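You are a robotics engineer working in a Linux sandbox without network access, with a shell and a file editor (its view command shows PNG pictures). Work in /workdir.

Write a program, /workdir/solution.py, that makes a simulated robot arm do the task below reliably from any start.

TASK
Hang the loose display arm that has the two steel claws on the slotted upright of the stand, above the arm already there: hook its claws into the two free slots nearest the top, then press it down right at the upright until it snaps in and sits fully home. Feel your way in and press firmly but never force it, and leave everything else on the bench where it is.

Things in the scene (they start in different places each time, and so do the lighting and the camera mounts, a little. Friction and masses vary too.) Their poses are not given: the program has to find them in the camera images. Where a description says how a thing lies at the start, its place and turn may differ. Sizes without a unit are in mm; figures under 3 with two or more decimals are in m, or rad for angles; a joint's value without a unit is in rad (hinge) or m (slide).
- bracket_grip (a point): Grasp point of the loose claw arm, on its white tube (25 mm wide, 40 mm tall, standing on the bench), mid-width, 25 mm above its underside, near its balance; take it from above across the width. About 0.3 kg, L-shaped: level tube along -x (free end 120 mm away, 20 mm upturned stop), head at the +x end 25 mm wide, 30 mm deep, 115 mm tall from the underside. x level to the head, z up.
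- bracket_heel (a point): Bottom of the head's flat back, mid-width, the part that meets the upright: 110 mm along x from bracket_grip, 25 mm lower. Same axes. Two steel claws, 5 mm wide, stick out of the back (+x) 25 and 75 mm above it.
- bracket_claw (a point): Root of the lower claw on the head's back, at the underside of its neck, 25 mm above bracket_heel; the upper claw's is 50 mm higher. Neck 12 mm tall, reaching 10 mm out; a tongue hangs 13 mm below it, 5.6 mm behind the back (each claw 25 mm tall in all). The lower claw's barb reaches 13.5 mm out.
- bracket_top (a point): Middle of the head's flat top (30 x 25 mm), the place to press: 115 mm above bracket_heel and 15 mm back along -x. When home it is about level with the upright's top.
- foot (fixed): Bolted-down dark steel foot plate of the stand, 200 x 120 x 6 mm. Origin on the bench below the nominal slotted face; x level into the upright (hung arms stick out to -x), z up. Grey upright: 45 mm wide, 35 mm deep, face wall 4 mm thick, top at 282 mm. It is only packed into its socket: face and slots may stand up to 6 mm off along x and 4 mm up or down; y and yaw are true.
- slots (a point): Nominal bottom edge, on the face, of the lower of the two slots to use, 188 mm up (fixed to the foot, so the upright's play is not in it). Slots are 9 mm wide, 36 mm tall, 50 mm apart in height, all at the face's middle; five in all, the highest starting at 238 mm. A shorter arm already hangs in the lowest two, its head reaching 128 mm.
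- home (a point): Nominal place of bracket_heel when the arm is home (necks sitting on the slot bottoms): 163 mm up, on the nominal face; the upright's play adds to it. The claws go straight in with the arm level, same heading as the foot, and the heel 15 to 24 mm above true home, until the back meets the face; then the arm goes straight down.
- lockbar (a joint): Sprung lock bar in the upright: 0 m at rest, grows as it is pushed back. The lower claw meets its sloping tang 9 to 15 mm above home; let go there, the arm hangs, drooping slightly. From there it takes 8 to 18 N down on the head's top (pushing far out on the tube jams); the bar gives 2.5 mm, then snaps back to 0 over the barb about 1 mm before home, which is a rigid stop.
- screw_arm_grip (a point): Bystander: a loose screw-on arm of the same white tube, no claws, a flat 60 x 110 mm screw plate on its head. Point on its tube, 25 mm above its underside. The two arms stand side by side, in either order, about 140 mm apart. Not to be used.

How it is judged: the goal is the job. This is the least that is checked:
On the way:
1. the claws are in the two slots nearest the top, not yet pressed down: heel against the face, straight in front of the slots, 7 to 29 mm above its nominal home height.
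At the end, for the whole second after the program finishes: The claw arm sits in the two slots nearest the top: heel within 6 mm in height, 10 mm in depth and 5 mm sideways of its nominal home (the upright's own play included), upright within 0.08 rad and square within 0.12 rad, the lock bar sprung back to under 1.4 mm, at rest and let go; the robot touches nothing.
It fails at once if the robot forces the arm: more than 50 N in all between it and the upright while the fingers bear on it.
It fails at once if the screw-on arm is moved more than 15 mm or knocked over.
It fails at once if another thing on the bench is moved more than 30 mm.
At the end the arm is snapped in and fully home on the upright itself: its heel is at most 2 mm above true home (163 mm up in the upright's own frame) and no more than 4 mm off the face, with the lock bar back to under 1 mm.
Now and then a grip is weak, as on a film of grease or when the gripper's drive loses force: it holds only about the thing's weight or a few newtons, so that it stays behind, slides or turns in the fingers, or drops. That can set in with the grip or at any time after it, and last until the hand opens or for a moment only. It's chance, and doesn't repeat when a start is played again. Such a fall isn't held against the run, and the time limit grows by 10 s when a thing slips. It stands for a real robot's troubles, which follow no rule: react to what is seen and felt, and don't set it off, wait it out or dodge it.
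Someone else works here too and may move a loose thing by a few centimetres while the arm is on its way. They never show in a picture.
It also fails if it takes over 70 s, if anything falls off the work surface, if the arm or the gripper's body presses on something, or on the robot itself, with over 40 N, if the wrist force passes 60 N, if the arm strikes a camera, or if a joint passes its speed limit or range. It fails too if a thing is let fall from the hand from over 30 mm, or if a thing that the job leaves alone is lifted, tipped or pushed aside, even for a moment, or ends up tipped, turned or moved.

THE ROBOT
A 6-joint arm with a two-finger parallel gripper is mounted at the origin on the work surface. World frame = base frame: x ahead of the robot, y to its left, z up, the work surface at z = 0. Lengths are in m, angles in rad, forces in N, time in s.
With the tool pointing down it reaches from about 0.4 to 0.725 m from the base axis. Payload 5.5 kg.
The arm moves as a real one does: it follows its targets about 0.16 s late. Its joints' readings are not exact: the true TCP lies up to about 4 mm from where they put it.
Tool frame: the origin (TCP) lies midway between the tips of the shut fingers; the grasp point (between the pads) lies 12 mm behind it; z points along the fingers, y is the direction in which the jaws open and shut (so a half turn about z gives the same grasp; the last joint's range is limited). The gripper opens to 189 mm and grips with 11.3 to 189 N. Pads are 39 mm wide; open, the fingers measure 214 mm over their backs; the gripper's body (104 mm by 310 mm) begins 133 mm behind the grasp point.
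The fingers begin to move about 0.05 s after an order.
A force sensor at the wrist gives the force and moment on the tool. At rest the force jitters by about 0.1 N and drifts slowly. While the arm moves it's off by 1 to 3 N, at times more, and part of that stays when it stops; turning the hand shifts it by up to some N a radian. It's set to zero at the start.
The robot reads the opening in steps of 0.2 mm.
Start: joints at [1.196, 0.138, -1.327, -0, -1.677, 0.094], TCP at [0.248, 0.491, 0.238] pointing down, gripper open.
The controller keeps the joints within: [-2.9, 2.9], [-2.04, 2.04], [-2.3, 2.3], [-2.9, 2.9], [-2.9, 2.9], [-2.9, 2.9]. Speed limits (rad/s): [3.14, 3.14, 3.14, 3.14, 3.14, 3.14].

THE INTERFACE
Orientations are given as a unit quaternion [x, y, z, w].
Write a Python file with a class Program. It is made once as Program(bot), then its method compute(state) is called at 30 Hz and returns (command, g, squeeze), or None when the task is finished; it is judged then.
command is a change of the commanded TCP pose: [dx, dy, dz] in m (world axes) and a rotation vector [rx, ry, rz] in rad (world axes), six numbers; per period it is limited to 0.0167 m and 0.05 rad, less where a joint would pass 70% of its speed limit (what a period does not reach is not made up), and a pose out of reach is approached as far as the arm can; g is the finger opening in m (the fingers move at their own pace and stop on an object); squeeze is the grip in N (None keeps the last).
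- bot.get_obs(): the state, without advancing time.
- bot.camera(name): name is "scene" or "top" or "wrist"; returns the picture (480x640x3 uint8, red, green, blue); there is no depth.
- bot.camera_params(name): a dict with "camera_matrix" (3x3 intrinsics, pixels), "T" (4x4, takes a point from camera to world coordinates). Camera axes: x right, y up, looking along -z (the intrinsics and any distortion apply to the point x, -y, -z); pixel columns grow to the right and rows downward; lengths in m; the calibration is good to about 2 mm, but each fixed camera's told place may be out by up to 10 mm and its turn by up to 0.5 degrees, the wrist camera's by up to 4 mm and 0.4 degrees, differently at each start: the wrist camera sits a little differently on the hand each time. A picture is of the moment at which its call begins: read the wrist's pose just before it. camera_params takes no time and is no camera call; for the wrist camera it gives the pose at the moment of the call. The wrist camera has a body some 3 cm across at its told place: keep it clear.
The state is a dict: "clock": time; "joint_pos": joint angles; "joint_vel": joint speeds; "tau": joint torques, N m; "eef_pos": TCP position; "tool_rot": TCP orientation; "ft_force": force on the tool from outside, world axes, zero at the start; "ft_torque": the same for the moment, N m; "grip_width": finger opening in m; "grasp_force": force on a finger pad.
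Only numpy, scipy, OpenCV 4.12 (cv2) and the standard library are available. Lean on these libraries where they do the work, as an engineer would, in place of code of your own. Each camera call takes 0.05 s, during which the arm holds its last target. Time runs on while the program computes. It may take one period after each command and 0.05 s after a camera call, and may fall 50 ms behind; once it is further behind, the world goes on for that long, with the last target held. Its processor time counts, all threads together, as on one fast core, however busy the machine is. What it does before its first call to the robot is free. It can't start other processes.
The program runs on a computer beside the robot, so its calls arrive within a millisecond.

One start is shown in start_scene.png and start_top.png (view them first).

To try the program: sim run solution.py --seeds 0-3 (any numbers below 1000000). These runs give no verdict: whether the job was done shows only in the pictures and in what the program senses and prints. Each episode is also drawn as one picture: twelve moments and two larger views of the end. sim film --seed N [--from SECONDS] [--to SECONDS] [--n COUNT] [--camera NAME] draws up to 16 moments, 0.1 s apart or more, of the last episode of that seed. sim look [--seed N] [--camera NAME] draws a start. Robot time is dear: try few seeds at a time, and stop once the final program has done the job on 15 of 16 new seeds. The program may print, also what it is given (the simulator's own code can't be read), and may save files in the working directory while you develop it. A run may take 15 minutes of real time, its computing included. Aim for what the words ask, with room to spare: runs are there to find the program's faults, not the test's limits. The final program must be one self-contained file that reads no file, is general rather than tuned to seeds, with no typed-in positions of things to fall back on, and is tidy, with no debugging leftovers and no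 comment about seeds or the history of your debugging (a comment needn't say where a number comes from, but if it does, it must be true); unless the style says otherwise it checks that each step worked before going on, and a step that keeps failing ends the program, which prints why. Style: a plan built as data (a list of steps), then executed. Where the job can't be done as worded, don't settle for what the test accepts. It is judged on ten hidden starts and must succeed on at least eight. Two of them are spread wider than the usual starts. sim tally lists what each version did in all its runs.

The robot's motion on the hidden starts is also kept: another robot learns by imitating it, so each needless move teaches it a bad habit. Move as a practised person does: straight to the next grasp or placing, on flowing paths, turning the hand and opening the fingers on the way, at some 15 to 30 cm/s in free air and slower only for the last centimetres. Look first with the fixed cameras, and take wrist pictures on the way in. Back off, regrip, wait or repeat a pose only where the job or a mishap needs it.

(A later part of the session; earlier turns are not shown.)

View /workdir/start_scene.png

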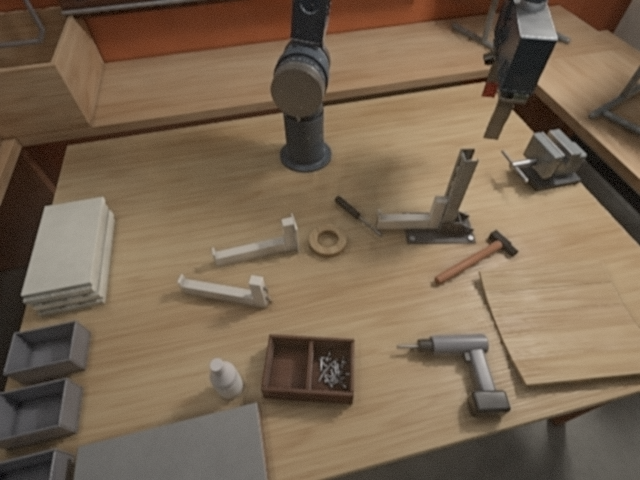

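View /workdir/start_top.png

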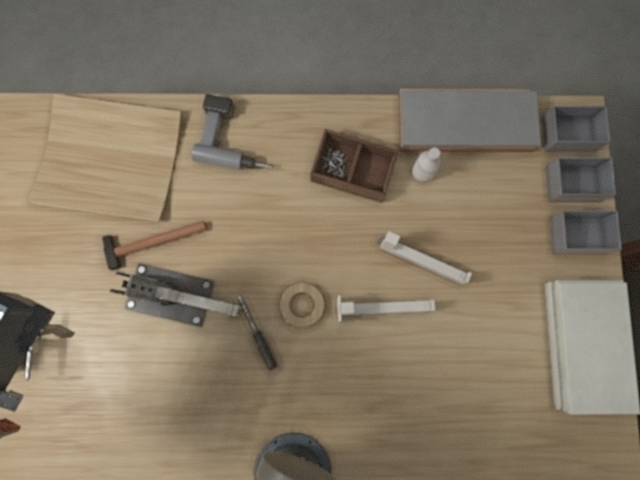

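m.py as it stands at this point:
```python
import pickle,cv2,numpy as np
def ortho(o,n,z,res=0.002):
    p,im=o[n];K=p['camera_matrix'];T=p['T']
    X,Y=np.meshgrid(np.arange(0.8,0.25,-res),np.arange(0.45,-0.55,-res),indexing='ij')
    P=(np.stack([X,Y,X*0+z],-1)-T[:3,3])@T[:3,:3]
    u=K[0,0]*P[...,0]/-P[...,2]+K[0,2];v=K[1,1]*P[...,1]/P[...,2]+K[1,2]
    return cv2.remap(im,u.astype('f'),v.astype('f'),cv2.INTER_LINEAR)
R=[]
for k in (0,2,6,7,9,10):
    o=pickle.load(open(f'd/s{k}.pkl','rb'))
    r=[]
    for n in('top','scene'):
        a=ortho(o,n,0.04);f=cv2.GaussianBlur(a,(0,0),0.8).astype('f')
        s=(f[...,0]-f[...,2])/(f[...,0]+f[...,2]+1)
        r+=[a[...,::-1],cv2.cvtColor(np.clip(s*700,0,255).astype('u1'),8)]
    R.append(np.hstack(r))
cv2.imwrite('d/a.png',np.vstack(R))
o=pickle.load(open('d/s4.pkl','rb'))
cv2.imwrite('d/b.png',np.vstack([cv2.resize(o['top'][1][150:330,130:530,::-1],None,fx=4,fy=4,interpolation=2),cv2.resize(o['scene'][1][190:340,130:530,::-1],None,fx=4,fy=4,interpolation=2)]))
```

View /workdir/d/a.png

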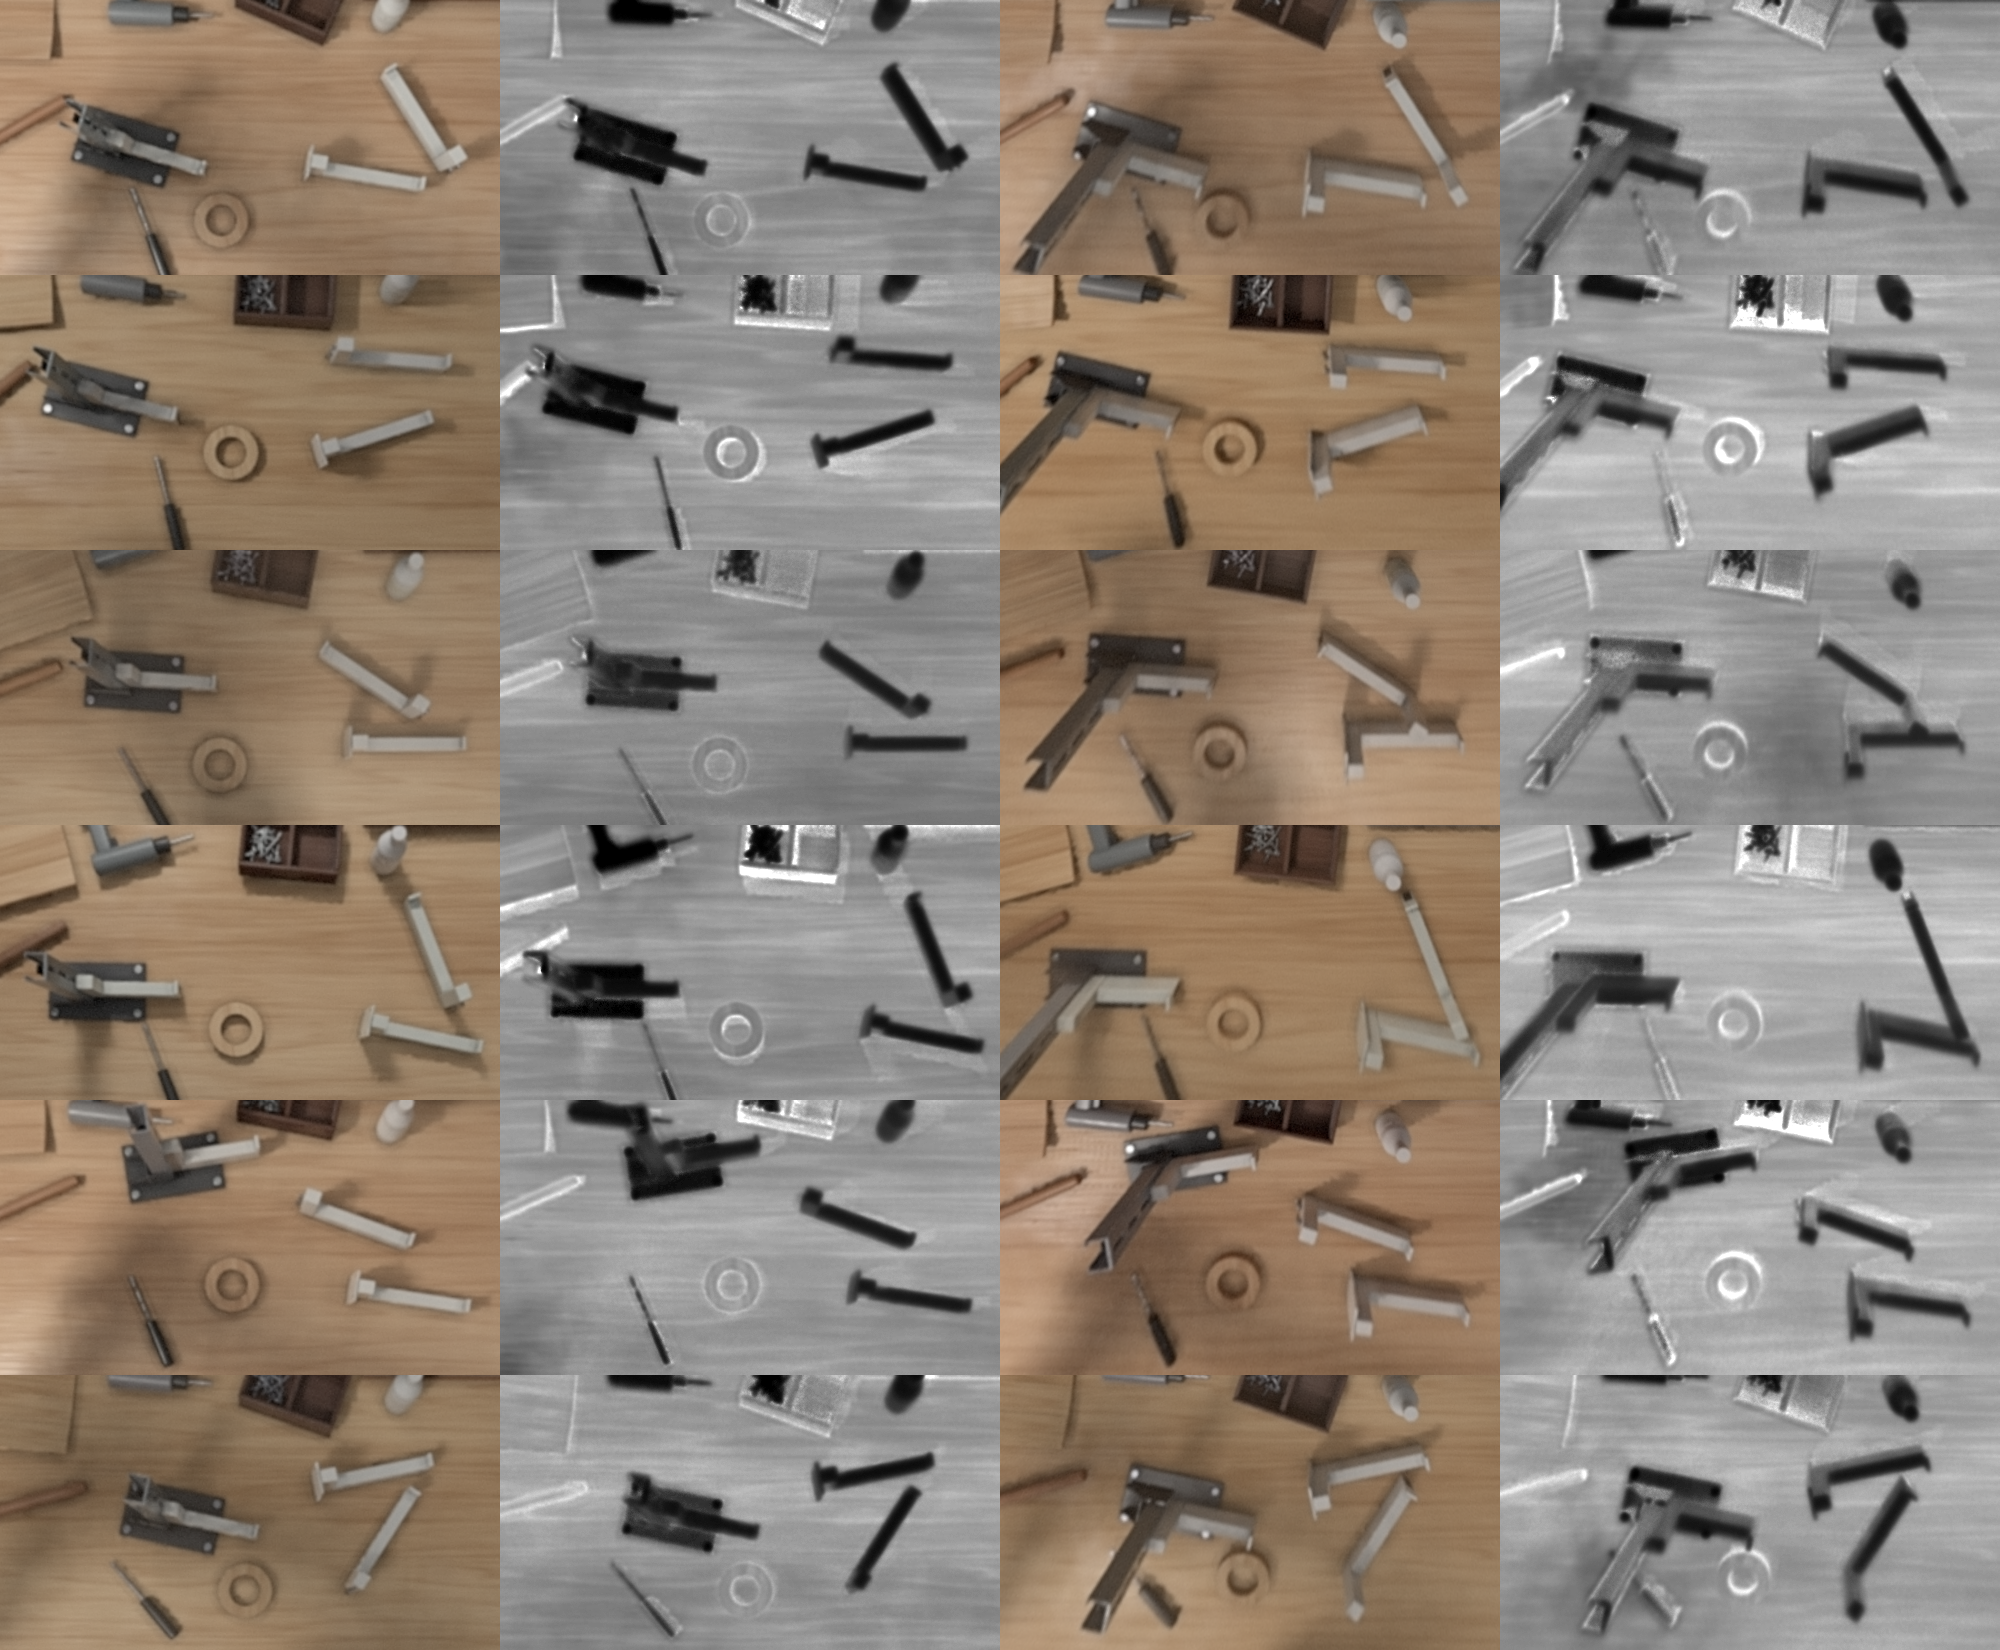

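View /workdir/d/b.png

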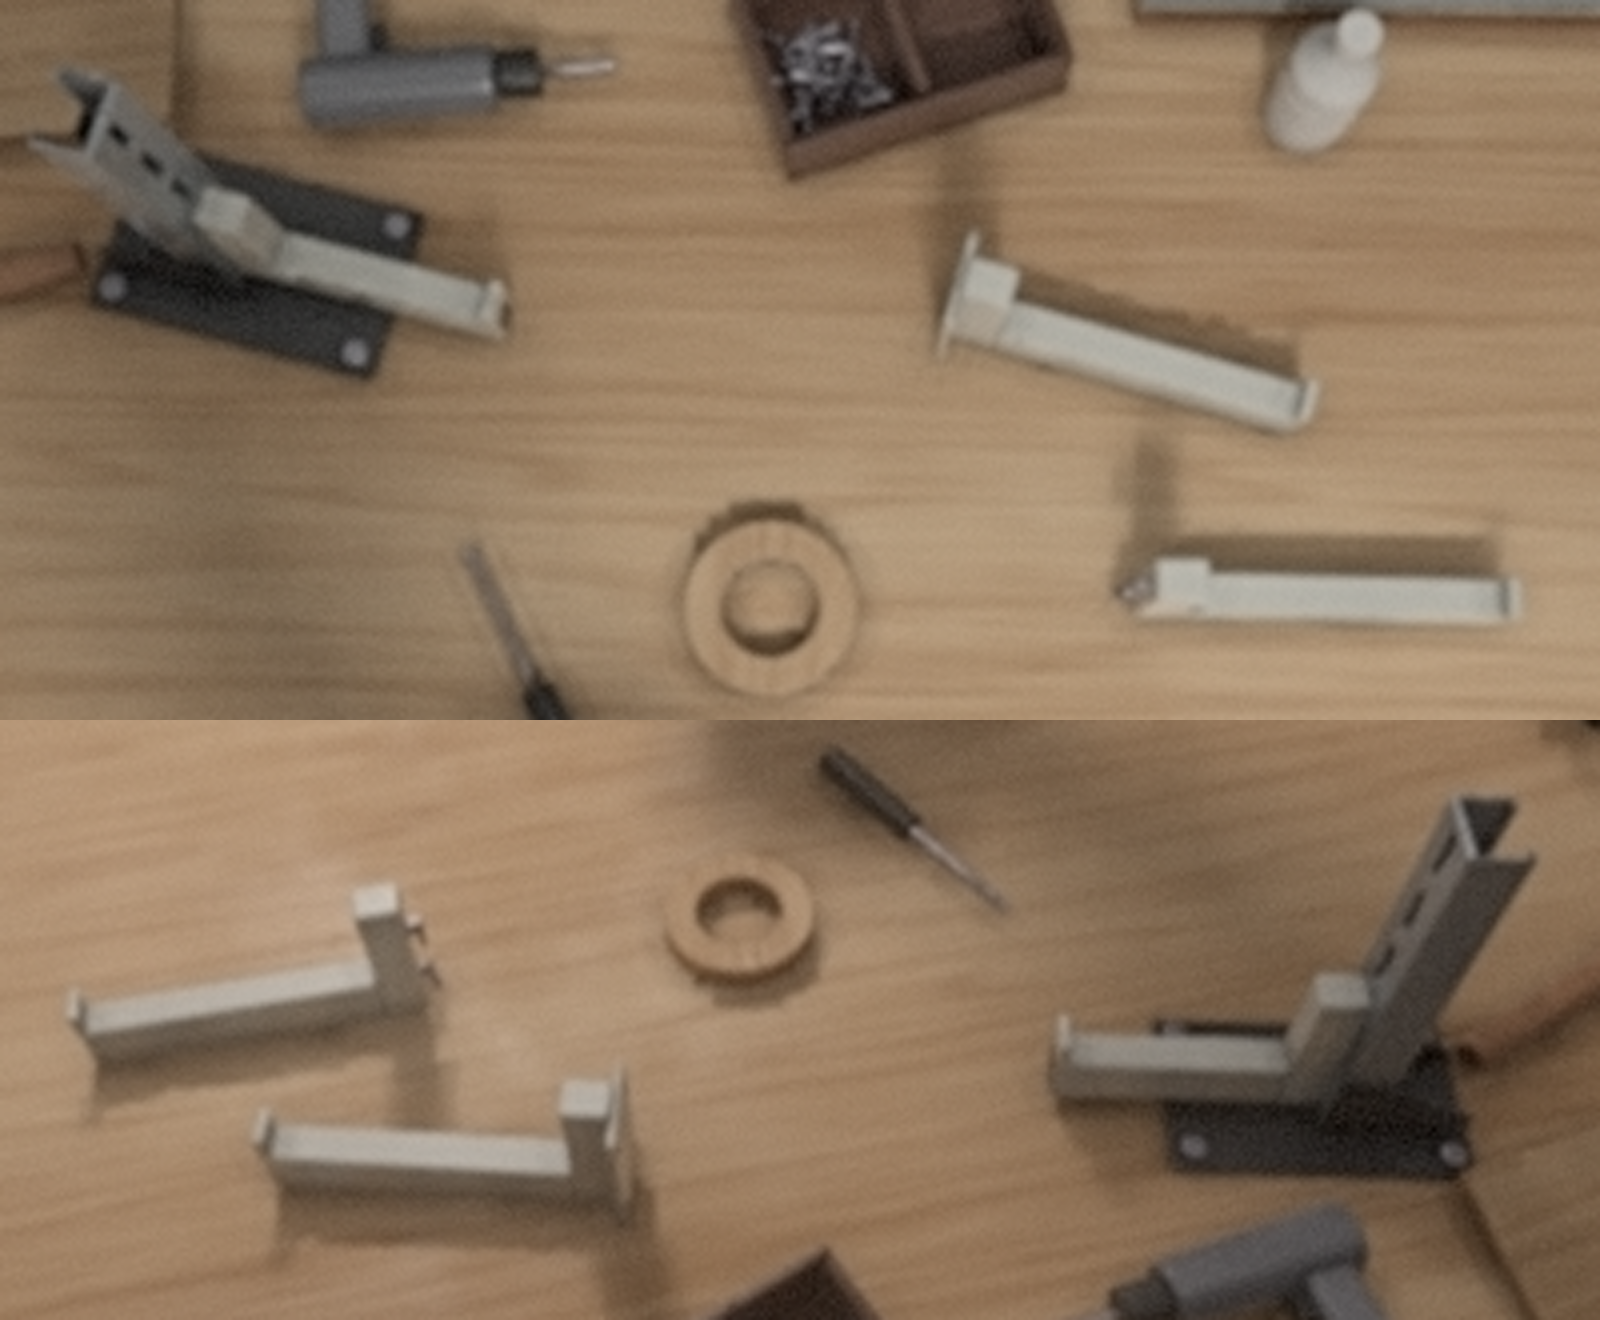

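```bash
cd /workdir; cat > m.py <<'E'
import pickle,cv2,numpy as np
np.set_printoptions(precision=4,suppress=True)
o=pickle.load(open('d/s4.pkl','rb'))
def bp(u,v,z):
    p=o['top'][0];K=p['camera_matrix'];T=p['T'];u=130+u/4-.375;v=150+v/4-.375
    d=T[:3,:3]@[(u-K[0,2])/K[0,0],-(v-K[1,2])/K[1,1],-1];return T[:3,3]+d*(z-T[2,3])/d[2]
a,b,c=bp(422,215,.006),bp(370,378,.006),bp(92,302,.006)
ex=(c-b)/np.linalg.norm(c-b);ey=np.cross([0,0,1],ex);f=(bp(108,85,.282)+bp(85,160,.282))/2
print(f,np.arctan2(ex[1],ex[0]))
for p in (a,b,c,bp(397,225,.01),bp(355,352,.01),bp(112,287,.01),bp(497,308,.073),bp(222,212,.128)):print((p-f)@ex,(p-f)@ey)
t,h=bp(1520,598,.06),bp(1183,583,.115);print(t,h,np.arctan2(*(h-t)[1::-1]),t+(h-t)*120/215)
E
python3 m.py
```

```text
[0.632  0.3091 0.282 ] 1.3091594595461726
-0.10236022544120642 -0.058437899006193325
-0.10305609041010351 0.05606037219597858
0.09047197645541456 0.05606037219597858
-0.08956779098175004 -0.04661938886027468
-0.08934443806266368 0.0426717001005353
0.07934323308376262 0.04347239512126799
-0.18497479190401822 0.0014606405345689633
-0.020093832084241037 -0.0012656764634394113
[ 0.4084 -0.4974  0.06  ] [ 0.4105 -0.2837  0.115 ] 1.5608419482019646 [ 0.4096 -0.3781  0.0907]
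```

```bash
cd /workdir; cat > ex.py <<'E'
import numpy as np, pickle
from scipy.spatial.transform import Rotation as Ro
class Program:
    def __init__(s,bot):
        s.bot=bot;s.g=None;s.log=[];s.pics=[];s.w=0.189;s.sq=80
    def pic(s,tag):
        st=s.bot.get_obs();p=s.bot.camera_params('wrist');s.pics.append((tag,st,p,s.bot.camera('wrist')))
    def go(s,p,yaw,T,pics=0):
        n=int(T*30);p0=s.p.copy();y0=s.y
        for i in range(1,n+1):
            u=i/n;u=u*u*(3-2*u);q=p0+(np.array(p)-p0)*u;y=y0+(yaw-y0)*u
            d=np.r_[q-s.p,0,0,y-s.y];s.p=q;s.y=y
            if pics and i%pics==0:s.pic('mv')
            yield d
    def wait(s,T):
        for i in range(int(T*30)):yield np.zeros(6)
    def run(s):
        s.p=s.st['eef_pos'].copy();R=Ro.from_quat(s.st['tool_rot']).as_matrix();s.y=np.arctan2(R[1,0],R[0,0])
        s.pic('start')
        f=np.array([.632,.309,0]);a=1.309;ex=np.array([np.cos(a),np.sin(a),0]);Z=np.array([0,0,1])
        s.w=.07
        yield from s.go(f-.12*ex+.34*Z+[-.08,0,0],a,1.8,18)
        yield from s.go([.41,-.378,.2],1.56,3,22)
        yield from s.wait(.5);s.pic('above')
        yield from s.go([.41,-.378,.015],1.56,1.2,12)
        yield from s.wait(.5);s.pic('down')
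        s.w=0
        yield from s.wait(1);s.pic('held')
        yield from s.go([.41,-.378,.198],1.56,1.2)
        yield from s.go(f-.2*ex+.198*Z,a,2.5,25)
        yield from s.wait(.5);s.pic('far')
        yield from s.go(f-.145*ex+.198*Z,a,.6)
        yield from s.wait(.8);s.pic('near')
        pickle.dump((s.log,s.pics),open('/workdir/d/ex.pkl','wb'))
    def compute(s,st):
        s.st=st
        if s.g is None:s.g=s.run()
        d=next(s.g,None)
        if d is None:return None
        s.log.append((st,s.p.copy(),s.y,s.bot.get_obs()['clock']))
        return d,s.w,s.sq
E
sim run ex.py --seeds 4; cat > m.py <<'E'
import pickle,cv2,numpy as np
np.set_printoptions(precision=4,suppress=True,linewidth=200)
L,P=pickle.load(open('d/ex.pkl','rb'))
I=[p[3][...,::-1] for p in P];print([p[0] for p in P])
while len(I)%3:I.append(I[0]*0)
I=I[1:]+I[:1]
cv2.imwrite('d/a.png',np.vstack([np.hstack(I[i:i+3]) for i in range(0,len(I),3)]))
for st,p,y,c in L[::6]:print('%.3f %.3f'%(st['clock'],c),(p-st['eef_pos'])*1e3,st['ft_force'].round(1),st['ft_torque'].round(2),st['grip_width'],round(st['grasp_force'],1),st['joint_pos'].round(2))
E
python3 m.py
```

View /workdir/d/a.png

```text
seed 4: ran (15.92 s, 0.07 s of it while the program computed)
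  peaks (forces smoothed over 0.04 s; joint_speed as a share of its limit): {'wrist_N': 7.63, 'joint_speed': 0.26}
seed 4 drawn, picture: /workdir/pics/film_13_4.png
1 run
['start', 'mv', 'mv', 'mv', 'mv', 'mv', 'mv', 'mv', 'above', 'mv', 'mv', 'mv', 'down', 'held', 'mv', 'mv', 'mv', 'far', 'near']
0.000 0.050 [ 0.277  -0.3022  0.1036] [0. 0. 0.] [ 0.   -0.    0.01] 0.18853 0.0 [ 1.2   0.14 -1.33  0.   -1.68  0.09]
0.250 0.250 [ 11.1066 -13.0745   3.6479] [-1.6  0.8 -0.4] [ 0.11  0.17 -0.01] 0.15606 0.0 [ 1.19  0.14 -1.33  0.   -1.68  0.09]
0.450 0.450 [ 23.2466 -28.6737   6.4899] [-1.3  1.7 -0.1] [ 0.09  0.12 -0.  ] 0.09656 0.0 [ 1.16  0.12 -1.33  0.   -1.69  0.04]
0.700 0.700 [ 24.6777 -30.6663   7.1412] [ 2.4 -2.9  1. ] [-0.38 -0.34  0.  ] 0.07021000000000001 0.0 [ 1.06  0.08 -1.34  0.   -1.71 -0.08]
0.900 0.900 [ 37.993  -42.6325  14.4021] [0.6 2.  0.3] [0.15 0.07 0.  ] 0.07004 0.0 [ 0.98  0.07 -1.34  0.   -1.73 -0.19]
1.100 1.100 [ 41.6606 -44.0599  17.6579] [ 0.9  1.  -0.4] [ 0.07 -0.02 -0.  ] 0.07004 0.0 [ 0.86  0.06 -1.32  0.   -1.76 -0.34]
1.350 1.350 [ 29.6966 -31.0174  10.671 ] [ 4.3 -4.   1. ] [-0.49 -0.45  0.01] 0.07004 0.0 [ 0.7   0.08 -1.25  0.   -1.81 -0.54]
1.550 1.550 [ 32.0312 -33.2609  11.309 ] [ 0.1 -0.3 -0.4] [0.01 0.   0.01] 0.07004 0.0 [ 0.61  0.12 -1.19  0.   -1.84 -0.65]
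1.750 1.750 [ 22.5992 -22.8836   7.6882] [ 1.7 -1.7  0.1] [-0.12 -0.11 -0.  ] 0.07004 0.0 [ 0.52  0.16 -1.11  0.   -1.87 -0.77]
2.000 2.000 [ 5.2729 -4.2647  1.1168] [ 1.6 -1.6  0.8] [-0.18 -0.16  0.01] 0.07004 0.0 [ 0.46  0.2  -1.05  0.   -1.89 -0.85]
2.200 2.200 [-0.935  -8.9879 -2.459 ] [-0.4  0.5  0.4] [0.03 0.07 0.01] 0.07004 0.0 [ 0.45  0.21 -1.03  0.   -1.9  -0.86]
2.400 2.400 [ -4.2716 -20.2604  -6.5331] [ 0.8  0.7 -0.2] [ 0.13 -0.04  0.  ] 0.07004 0.0 [ 0.43  0.2  -1.05  0.   -1.89 -0.89]
2.600 2.600 [ -6.1384 -29.7492  -8.3173] [-0.1  0.7  0.1] [ 0.09 -0.02 -0.  ] 0.07004 0.0 [ 0.39  0.16 -1.11  0.   -1.87 -0.93]
2.850 2.850 [ -6.7637 -32.8795  -9.2265] [0.6 1.7 0.3] [ 0.18 -0.04  0.01] 0.07004 0.0 [ 0.33  0.1  -1.2   0.   -1.85 -1.01]
3.050 3.050 [ -9.0237 -43.5626 -11.7787] [ 0.3  0.6 -0.8] [ 0.09 -0.03  0.  ] 0.07004 0.0 [ 0.26  0.05 -1.27  0.   -1.82 -1.1 ]
3.250 3.250 [-10.1373 -48.3536 -13.0587] [ 0.8  0.9 -0.2] [ 0.05 -0.02  0.  ] 0.07004 0.0 [ 0.17  0.01 -1.34  0.   -1.8  -1.21]
3.450 3.450 [-10.7432 -50.9585 -13.6952] [ 1.9 -0.4  0.3] [ 0.03 -0.02 -0.  ] 0.07004 0.0 [ 0.06 -0.03 -1.4   0.   -1.77 -1.34]
3.700 3.700 [ -9.988  -48.244  -12.9543] [0.6 1.4 0.6] [ 0.16 -0.04  0.  ] 0.07004 0.0 [-0.07 -0.05 -1.45  0.   -1.74 -1.5 ]
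3.900 3.900 [-10.6376 -50.4524 -14.5374] [-0.5 -0.2 -1.2] [0.02 0.02 0.  ] 0.07004 0.0 [-0.18 -0.05 -1.48  0.   -1.71 -1.63]
4.100 4.100 [-10.2719 -47.7377 -15.2368] [ 0.5 -0.5 -1. ] [-0.03  0.01  0.  ] 0.07004 0.0 [-0.3  -0.04 -1.49  0.   -1.69 -1.77]
4.350 4.350 [ -3.2536 -33.635   -6.621 ] [-0.9 -4.2 -2.7] [-0.49  0.12  0.01] 0.07004 0.0 [-0.42  0.   -1.49  0.   -1.66 -1.93]
4.550 4.550 [ -3.3597 -37.0767  -7.0419] [ 0.6  0.5 -0.7] [ 0.   -0.04  0.01] 0.07004 0.0 [-0.5   0.04 -1.47  0.   -1.64 -2.02]
4.750 4.750 [ -1.9463 -30.075   -5.2288] [ 1.1 -1.3  0.4] [-0.09 -0.02  0.01] 0.07004 0.0 [-0.56  0.08 -1.45  0.   -1.62 -2.1 ]
4.950 4.950 [ -0.2837 -19.6525  -2.9667] [-0.2 -0.6 -0.3] [-0.09  0.02  0.01] 0.07004 0.0 [-0.61  0.12 -1.42  0.   -1.61 -2.16]
5.200 5.200 [ 0.0888 -4.4268 -0.829 ] [ 0.5 -0.9 -0.1] [-0.07 -0.02  0.  ] 0.07004 0.0 [-0.65  0.14 -1.4   0.   -1.6  -2.2 ]
5.400 5.400 [ 0.0008 -0.8043 -0.4025] [ 0.5 -0.3 -0. ] [-0.02 -0.02  0.  ] 0.07004 0.0 [-0.65  0.15 -1.39  0.   -1.6  -2.21]
5.600 5.600 [-0.165  -0.3721 -0.4254] [0.6 0.2 0.3] [ 0.01 -0.01  0.  ] 0.07004 0.0 [-0.65  0.15 -1.39  0.   -1.6  -2.21]
5.850 5.850 [-0.288  -0.1664 -6.7555] [0.1 0.2 0.3] [0.04 0.03 0.01] 0.07004 0.0 [-0.65  0.15 -1.39  0.   -1.6  -2.21]
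6.050 6.050 [ -3.3035   2.1872 -28.7327] [ 1.3 -0.4  2. ] [-0.01 -0.05  0.01] 0.07004 0.0 [-0.65  0.15 -1.4   0.   -1.58 -2.21]
6.300 6.300 [ -1.2272   0.6112 -35.9278] [-0.  -0.4  2.2] [0.02 0.01 0.  ] 0.07004 0.0 [-0.65  0.15 -1.47  0.   -1.52 -2.21]
6.500 6.500 [ -1.2687   0.6413 -42.0477] [0.4 0.3 0. ] [ 0.   -0.02  0.  ] 0.07004 0.0 [-0.65  0.16 -1.54  0.   -1.44 -2.21]
6.750 6.750 [ -0.957    0.406  -32.3589] [ 0.1 -0.1  1. ] [ 0.01 -0.01  0.01] 0.07004 0.0 [-0.65  0.19 -1.61  0.   -1.34 -2.21]
6.950 6.950 [ -0.9555   0.4059 -20.9821] [ 1.1  0.1 -0.3] [-0.01 -0.02  0.  ] 0.07004 0.0 [-0.65  0.21 -1.65  0.   -1.28 -2.21]
7.200 7.200 [-0.2684 -0.1131 -2.3327] [ 0.6 -0.4 -0.6] [ 0.01 -0.02  0.  ] 0.07004 0.0 [-0.65  0.23 -1.68  0.   -1.24 -2.21]
7.400 7.400 [-0.3434 -0.0605 -0.7958] [ 0.9 -0.3  0.3] [ 0.01 -0.02  0.  ] 0.07004 0.0 [-0.65  0.23 -1.68  0.   -1.24 -2.21]
7.600 7.650 [-0.2562 -0.125  -0.5538] [ 0.9 -0.2  0.1] [ 0.01 -0.02  0.  ] 0.07004 0.0 [-0.65  0.23 -1.68  0.   -1.24 -2.21]
7.850 7.850 [-0.3241 -0.154  -0.4516] [14.2  1.2 -3.8] [ 0.19 -2.25 -0.02] 0.037570000000000006 0.2 [-0.65  0.23 -1.68  0.   -1.24 -2.21]
8.050 8.050 [-0.2891 -0.0162 -0.4396] [0.1 0.1 2.8] [ 0.08  0.31 -0.03] 0.024820000000000002 80.0 [-0.65  0.23 -1.68  0.   -1.24 -2.21]
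8.250 8.250 [-0.2918 -0.0092 -0.4461] [-0.1 -0.   3. ] [ 0.08  0.31 -0.03] 0.024820000000000002 80.0 [-0.65  0.23 -1.68  0.   -1.24 -2.21]
8.450 8.450 [-0.2912 -0.0116 -0.4449] [-0.   0.2  2.9] [ 0.08  0.31 -0.04] 0.024820000000000002 80.0 [-0.65  0.23 -1.68  0.   -1.24 -2.21]
8.650 8.700 [-0.2919 -0.014  -0.0289] [-0.   0.1  3. ] [ 0.07  0.31 -0.03] 0.024820000000000002 80.0 [-0.65  0.23 -1.68  0.   -1.24 -2.21]
8.900 8.900 [ 0.4742 -0.5986 17.6257] [ 3.  -1.7 -0.8] [-0.64 -0.48  0.04] 0.024820000000000002 80.0 [-0.65  0.23 -1.68  0.   -1.24 -2.21]
9.100 9.100 [ 3.6941 -3.0743 36.5617] [ 0.9 -0.4 -4.8] [-0.06 -0.06  0.  ] 0.024820000000000002 80.0 [-0.65  0.21 -1.66  0.   -1.28 -2.21]
9.300 9.300 [ 1.7593 -1.5955 42.7106] [ 1.  -0.2 -4.4] [-0.05 -0.04 -0.  ] 0.024820000000000002 80.0 [-0.65  0.19 -1.61  0.   -1.35 -2.21]
9.500 9.500 [ 1.394  -1.3249 41.6689] [ 0.6 -0.7 -3.9] [-0.05 -0.04  0.  ] 0.024820000000000002 80.0 [-0.65  0.17 -1.54  0.   -1.44 -2.21]
9.700 9.700 [ 1.1736 -1.1494 31.3019] [ 0.3 -0.5 -2.4] [-0.05 -0.03 -0.  ] 0.024820000000000002 80.0 [-0.65  0.15 -1.47  0.   -1.52 -2.21]
9.900 9.900 [ 0.9165 -0.6233 11.4748] [-0.6 -0.6 -1.9] [-0.03 -0.03  0.  ] 0.024820000000000002 80.0 [-0.65  0.15 -1.42  0.   -1.58 -2.21]
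10.100 10.100 [ 4.6913 10.976   1.3863] [-1.3 -1.  -5. ] [-0.14  0.24  0.  ] 0.024820000000000002 80.0 [-0.65  0.15 -1.4   0.   -1.6  -2.21]
10.300 10.300 [ 6.3783 26.5874 -4.0323] [ 0.3 -1.8 -3. ] [-0.24  0.02  0.01] 0.024820000000000002 80.0 [-0.63  0.13 -1.4   0.   -1.6  -2.18]
10.500 10.500 [11.3374 35.9729 -2.9165] [-0.6 -1.8 -4.4] [-0.17  0.05  0.  ] 0.024820000000000002 80.0 [-0.57  0.11 -1.44  0.   -1.6  -2.11]
10.700 10.750 [14.9016 44.0575 -2.9886] [ 0.5 -1.5 -4. ] [-0.14  0.03  0.  ] 0.024820000000000002 80.0 [-0.49  0.07 -1.47  0.   -1.6  -2.01]
10.950 10.950 [16.2152 47.9952 -2.9627] [ 0.6 -1.8 -3.5] [-0.25  0.07 -0.  ] 0.024820000000000002 80.0 [-0.39  0.04 -1.5   0.   -1.59 -1.88]
11.150 11.150 [17.7144 53.1732 -2.9948] [ 0.7 -0.9 -3.5] [-0.09  0.01 -0.  ] 0.024820000000000002 80.0 [-0.28  0.03 -1.52  0.   -1.59 -1.74]
11.350 11.350 [19.285  53.5729 -2.7899] [ 0.2 -0.4 -2.7] [-0.04 -0.12 -0.  ] 0.024820000000000002 80.0 [-0.16  0.03 -1.52  0.   -1.59 -1.59]
11.550 11.550 [21.1128 51.3577 -0.4475] [ 0.3  0.4 -4.1] [-0.   -0.02  0.  ] 0.024820000000000002 80.0 [-0.04  0.05 -1.51  0.   -1.59 -1.45]
11.800 11.800 [17.4255 43.0139 -0.5199] [ 0.4 -1.4 -3.7] [-0.18  0.06  0.  ] 0.024820000000000002 80.0 [ 0.07  0.09 -1.46  0.   -1.59 -1.3 ]
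12.000 12.000 [14.668  38.4848 -0.6179] [ 1.  -0.5 -3.3] [ 0.03 -0.02  0.  ] 0.024820000000000002 80.0 [ 0.15  0.13 -1.41  0.   -1.6  -1.2 ]
12.200 12.200 [11.2105 28.0861 -0.6564] [ 0.7  1.  -3.8] [ 0.1  -0.04 -0.  ] 0.024820000000000002 80.0 [ 0.22  0.18 -1.36  0.   -1.6  -1.11]
12.400 12.400 [ 6.2107 14.4444 -0.7346] [ 1.   0.4 -3.7] [ 0.15 -0.06  0.  ] 0.024820000000000002 80.0 [ 0.26  0.22 -1.31  0.   -1.61 -1.06]
12.650 12.650 [ 0.741   1.179  -0.5001] [ 0.8  0.7 -3.6] [ 0.05 -0.02 -0.  ] 0.024820000000000002 80.0 [ 0.28  0.24 -1.29  0.   -1.61 -1.03]
12.850 12.850 [ 0.0716  0.0754 -0.4639] [ 0.1 -0.3 -3.4] [-0.04  0.01 -0.01] 0.024820000000000002 80.0 [ 0.28  0.25 -1.28  0.   -1.61 -1.03]
13.050 13.100 [ 0.0832  0.3937 -0.429 ] [ 0.  -0.2 -3.4] [-0.04  0.01  0.  ] 0.024820000000000002 80.0 [ 0.28  0.25 -1.28  0.   -1.61 -1.02]
13.300 13.300 [ 3.7608 15.2874 -0.5438] [-0.4 -1.6 -3.3] [-0.28  0.08  0.  ] 0.024820000000000002 80.0 [ 0.29  0.25 -1.28 -0.   -1.61 -1.02]
13.500 13.500 [ 5.5231 22.1432 -0.492 ] [-0.4 -0.7 -4. ] [-0.1   0.03 -0.  ] 0.024820000000000002 80.0 [ 0.32  0.27 -1.25 -0.   -1.62 -0.99]
13.700 13.700 [ 2.1588  9.1998 -0.3654] [ 0.4  1.7 -3.9] [ 0.17 -0.05  0.  ] 0.024820000000000002 80.0 [ 0.35  0.31 -1.21 -0.   -1.62 -0.96]
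13.900 13.900 [ 0.0286  0.8688 -0.4351] [ 0.4  0.5 -3.8] [ 0.03 -0.01  0.01] 0.024820000000000002 80.0 [ 0.36  0.32 -1.19 -0.   -1.63 -0.95]
14.100 14.100 [-0.2427  0.379  -0.5498] [ 0.2 -0.2 -3.8] [-0.04  0.   -0.  ] 0.024820000000000002 80.0 [ 0.36  0.32 -1.19 -0.   -1.63 -0.95]
14.300 14.300 [-0.2606  0.3724 -0.5226] [ 0.4 -0.3 -3.9] [-0.04  0.    0.  ] 0.024820000000000002 80.0 [ 0.36  0.32 -1.19 -0.   -1.63 -0.95]
```

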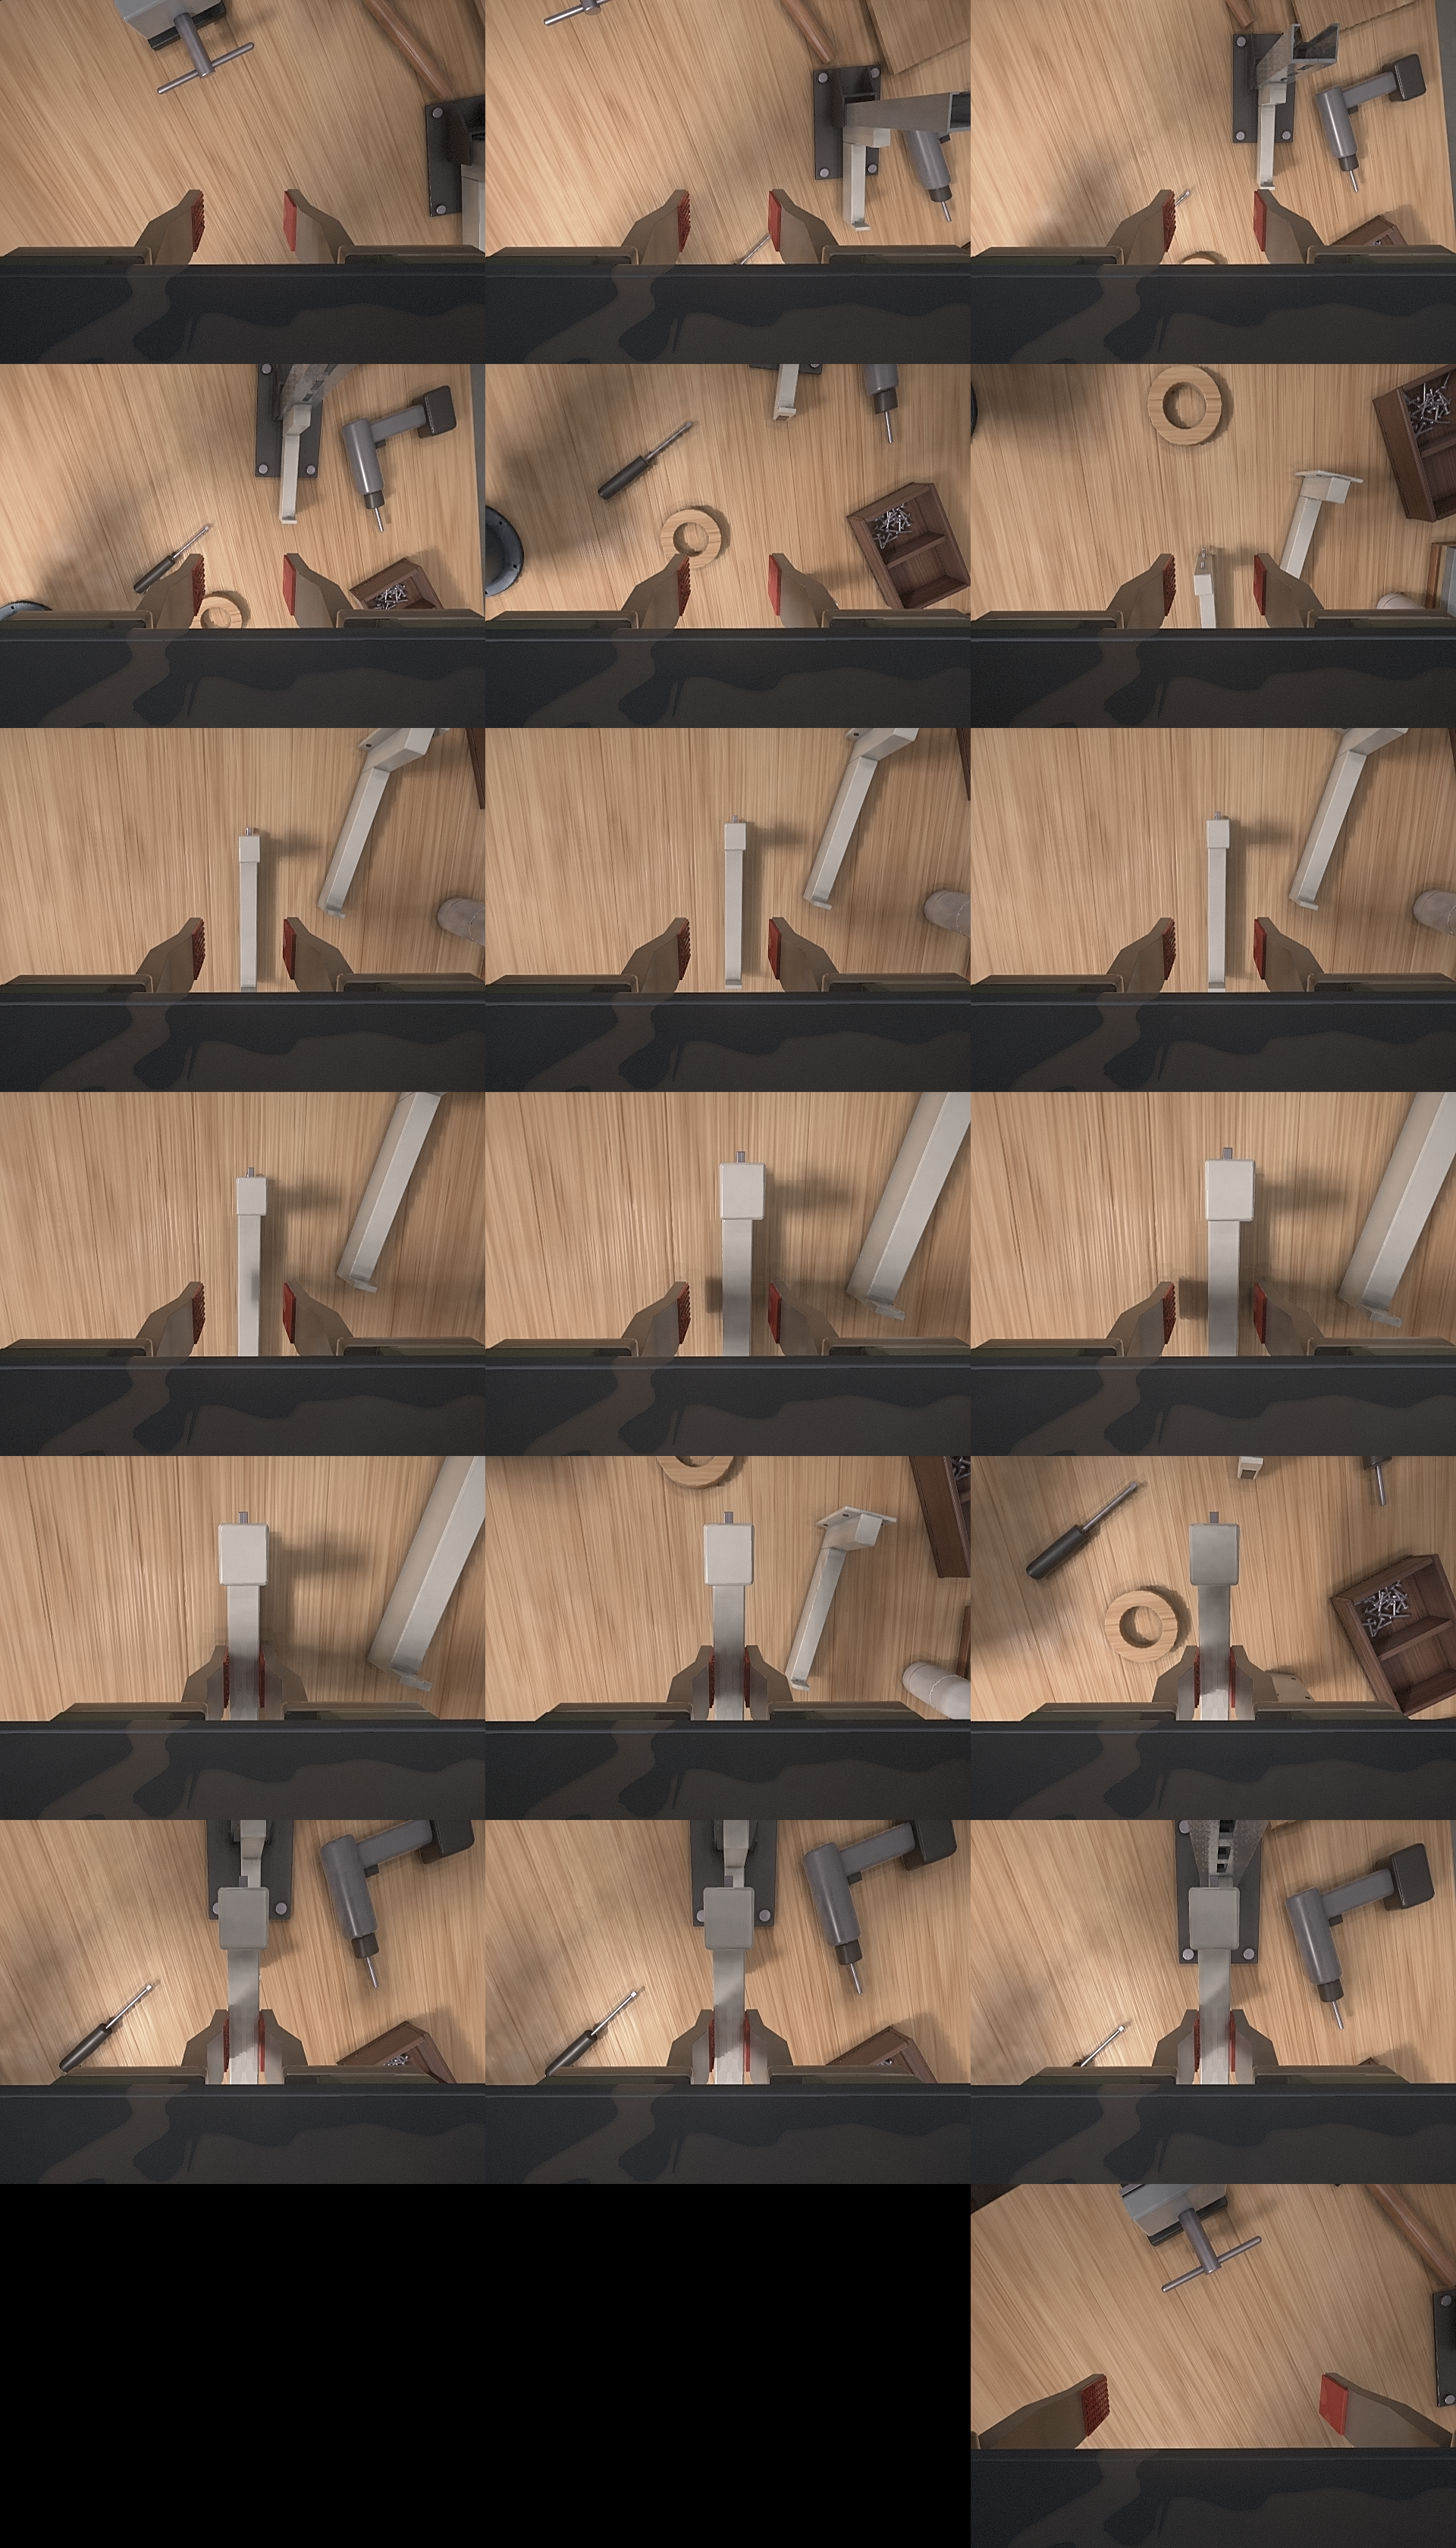

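```bash
cd /workdir; cat > m.py <<'E'
import pickle,cv2,numpy as np
L,P=pickle.load(open('d/ex.pkl','rb'))
def c(i,x,y):return cv2.resize(P[i][3][y:y+260,x:x+240,::-1],None,fx=3.5,fy=3.5,interpolation=2)
cv2.imwrite('d/a.png',np.vstack([np.hstack([c(2,400,70),c(3,300,10)]),np.hstack([c(18,200,0),c(13,200,110)])]))
E
python3 m.py
```

View /workdir/d/a.png

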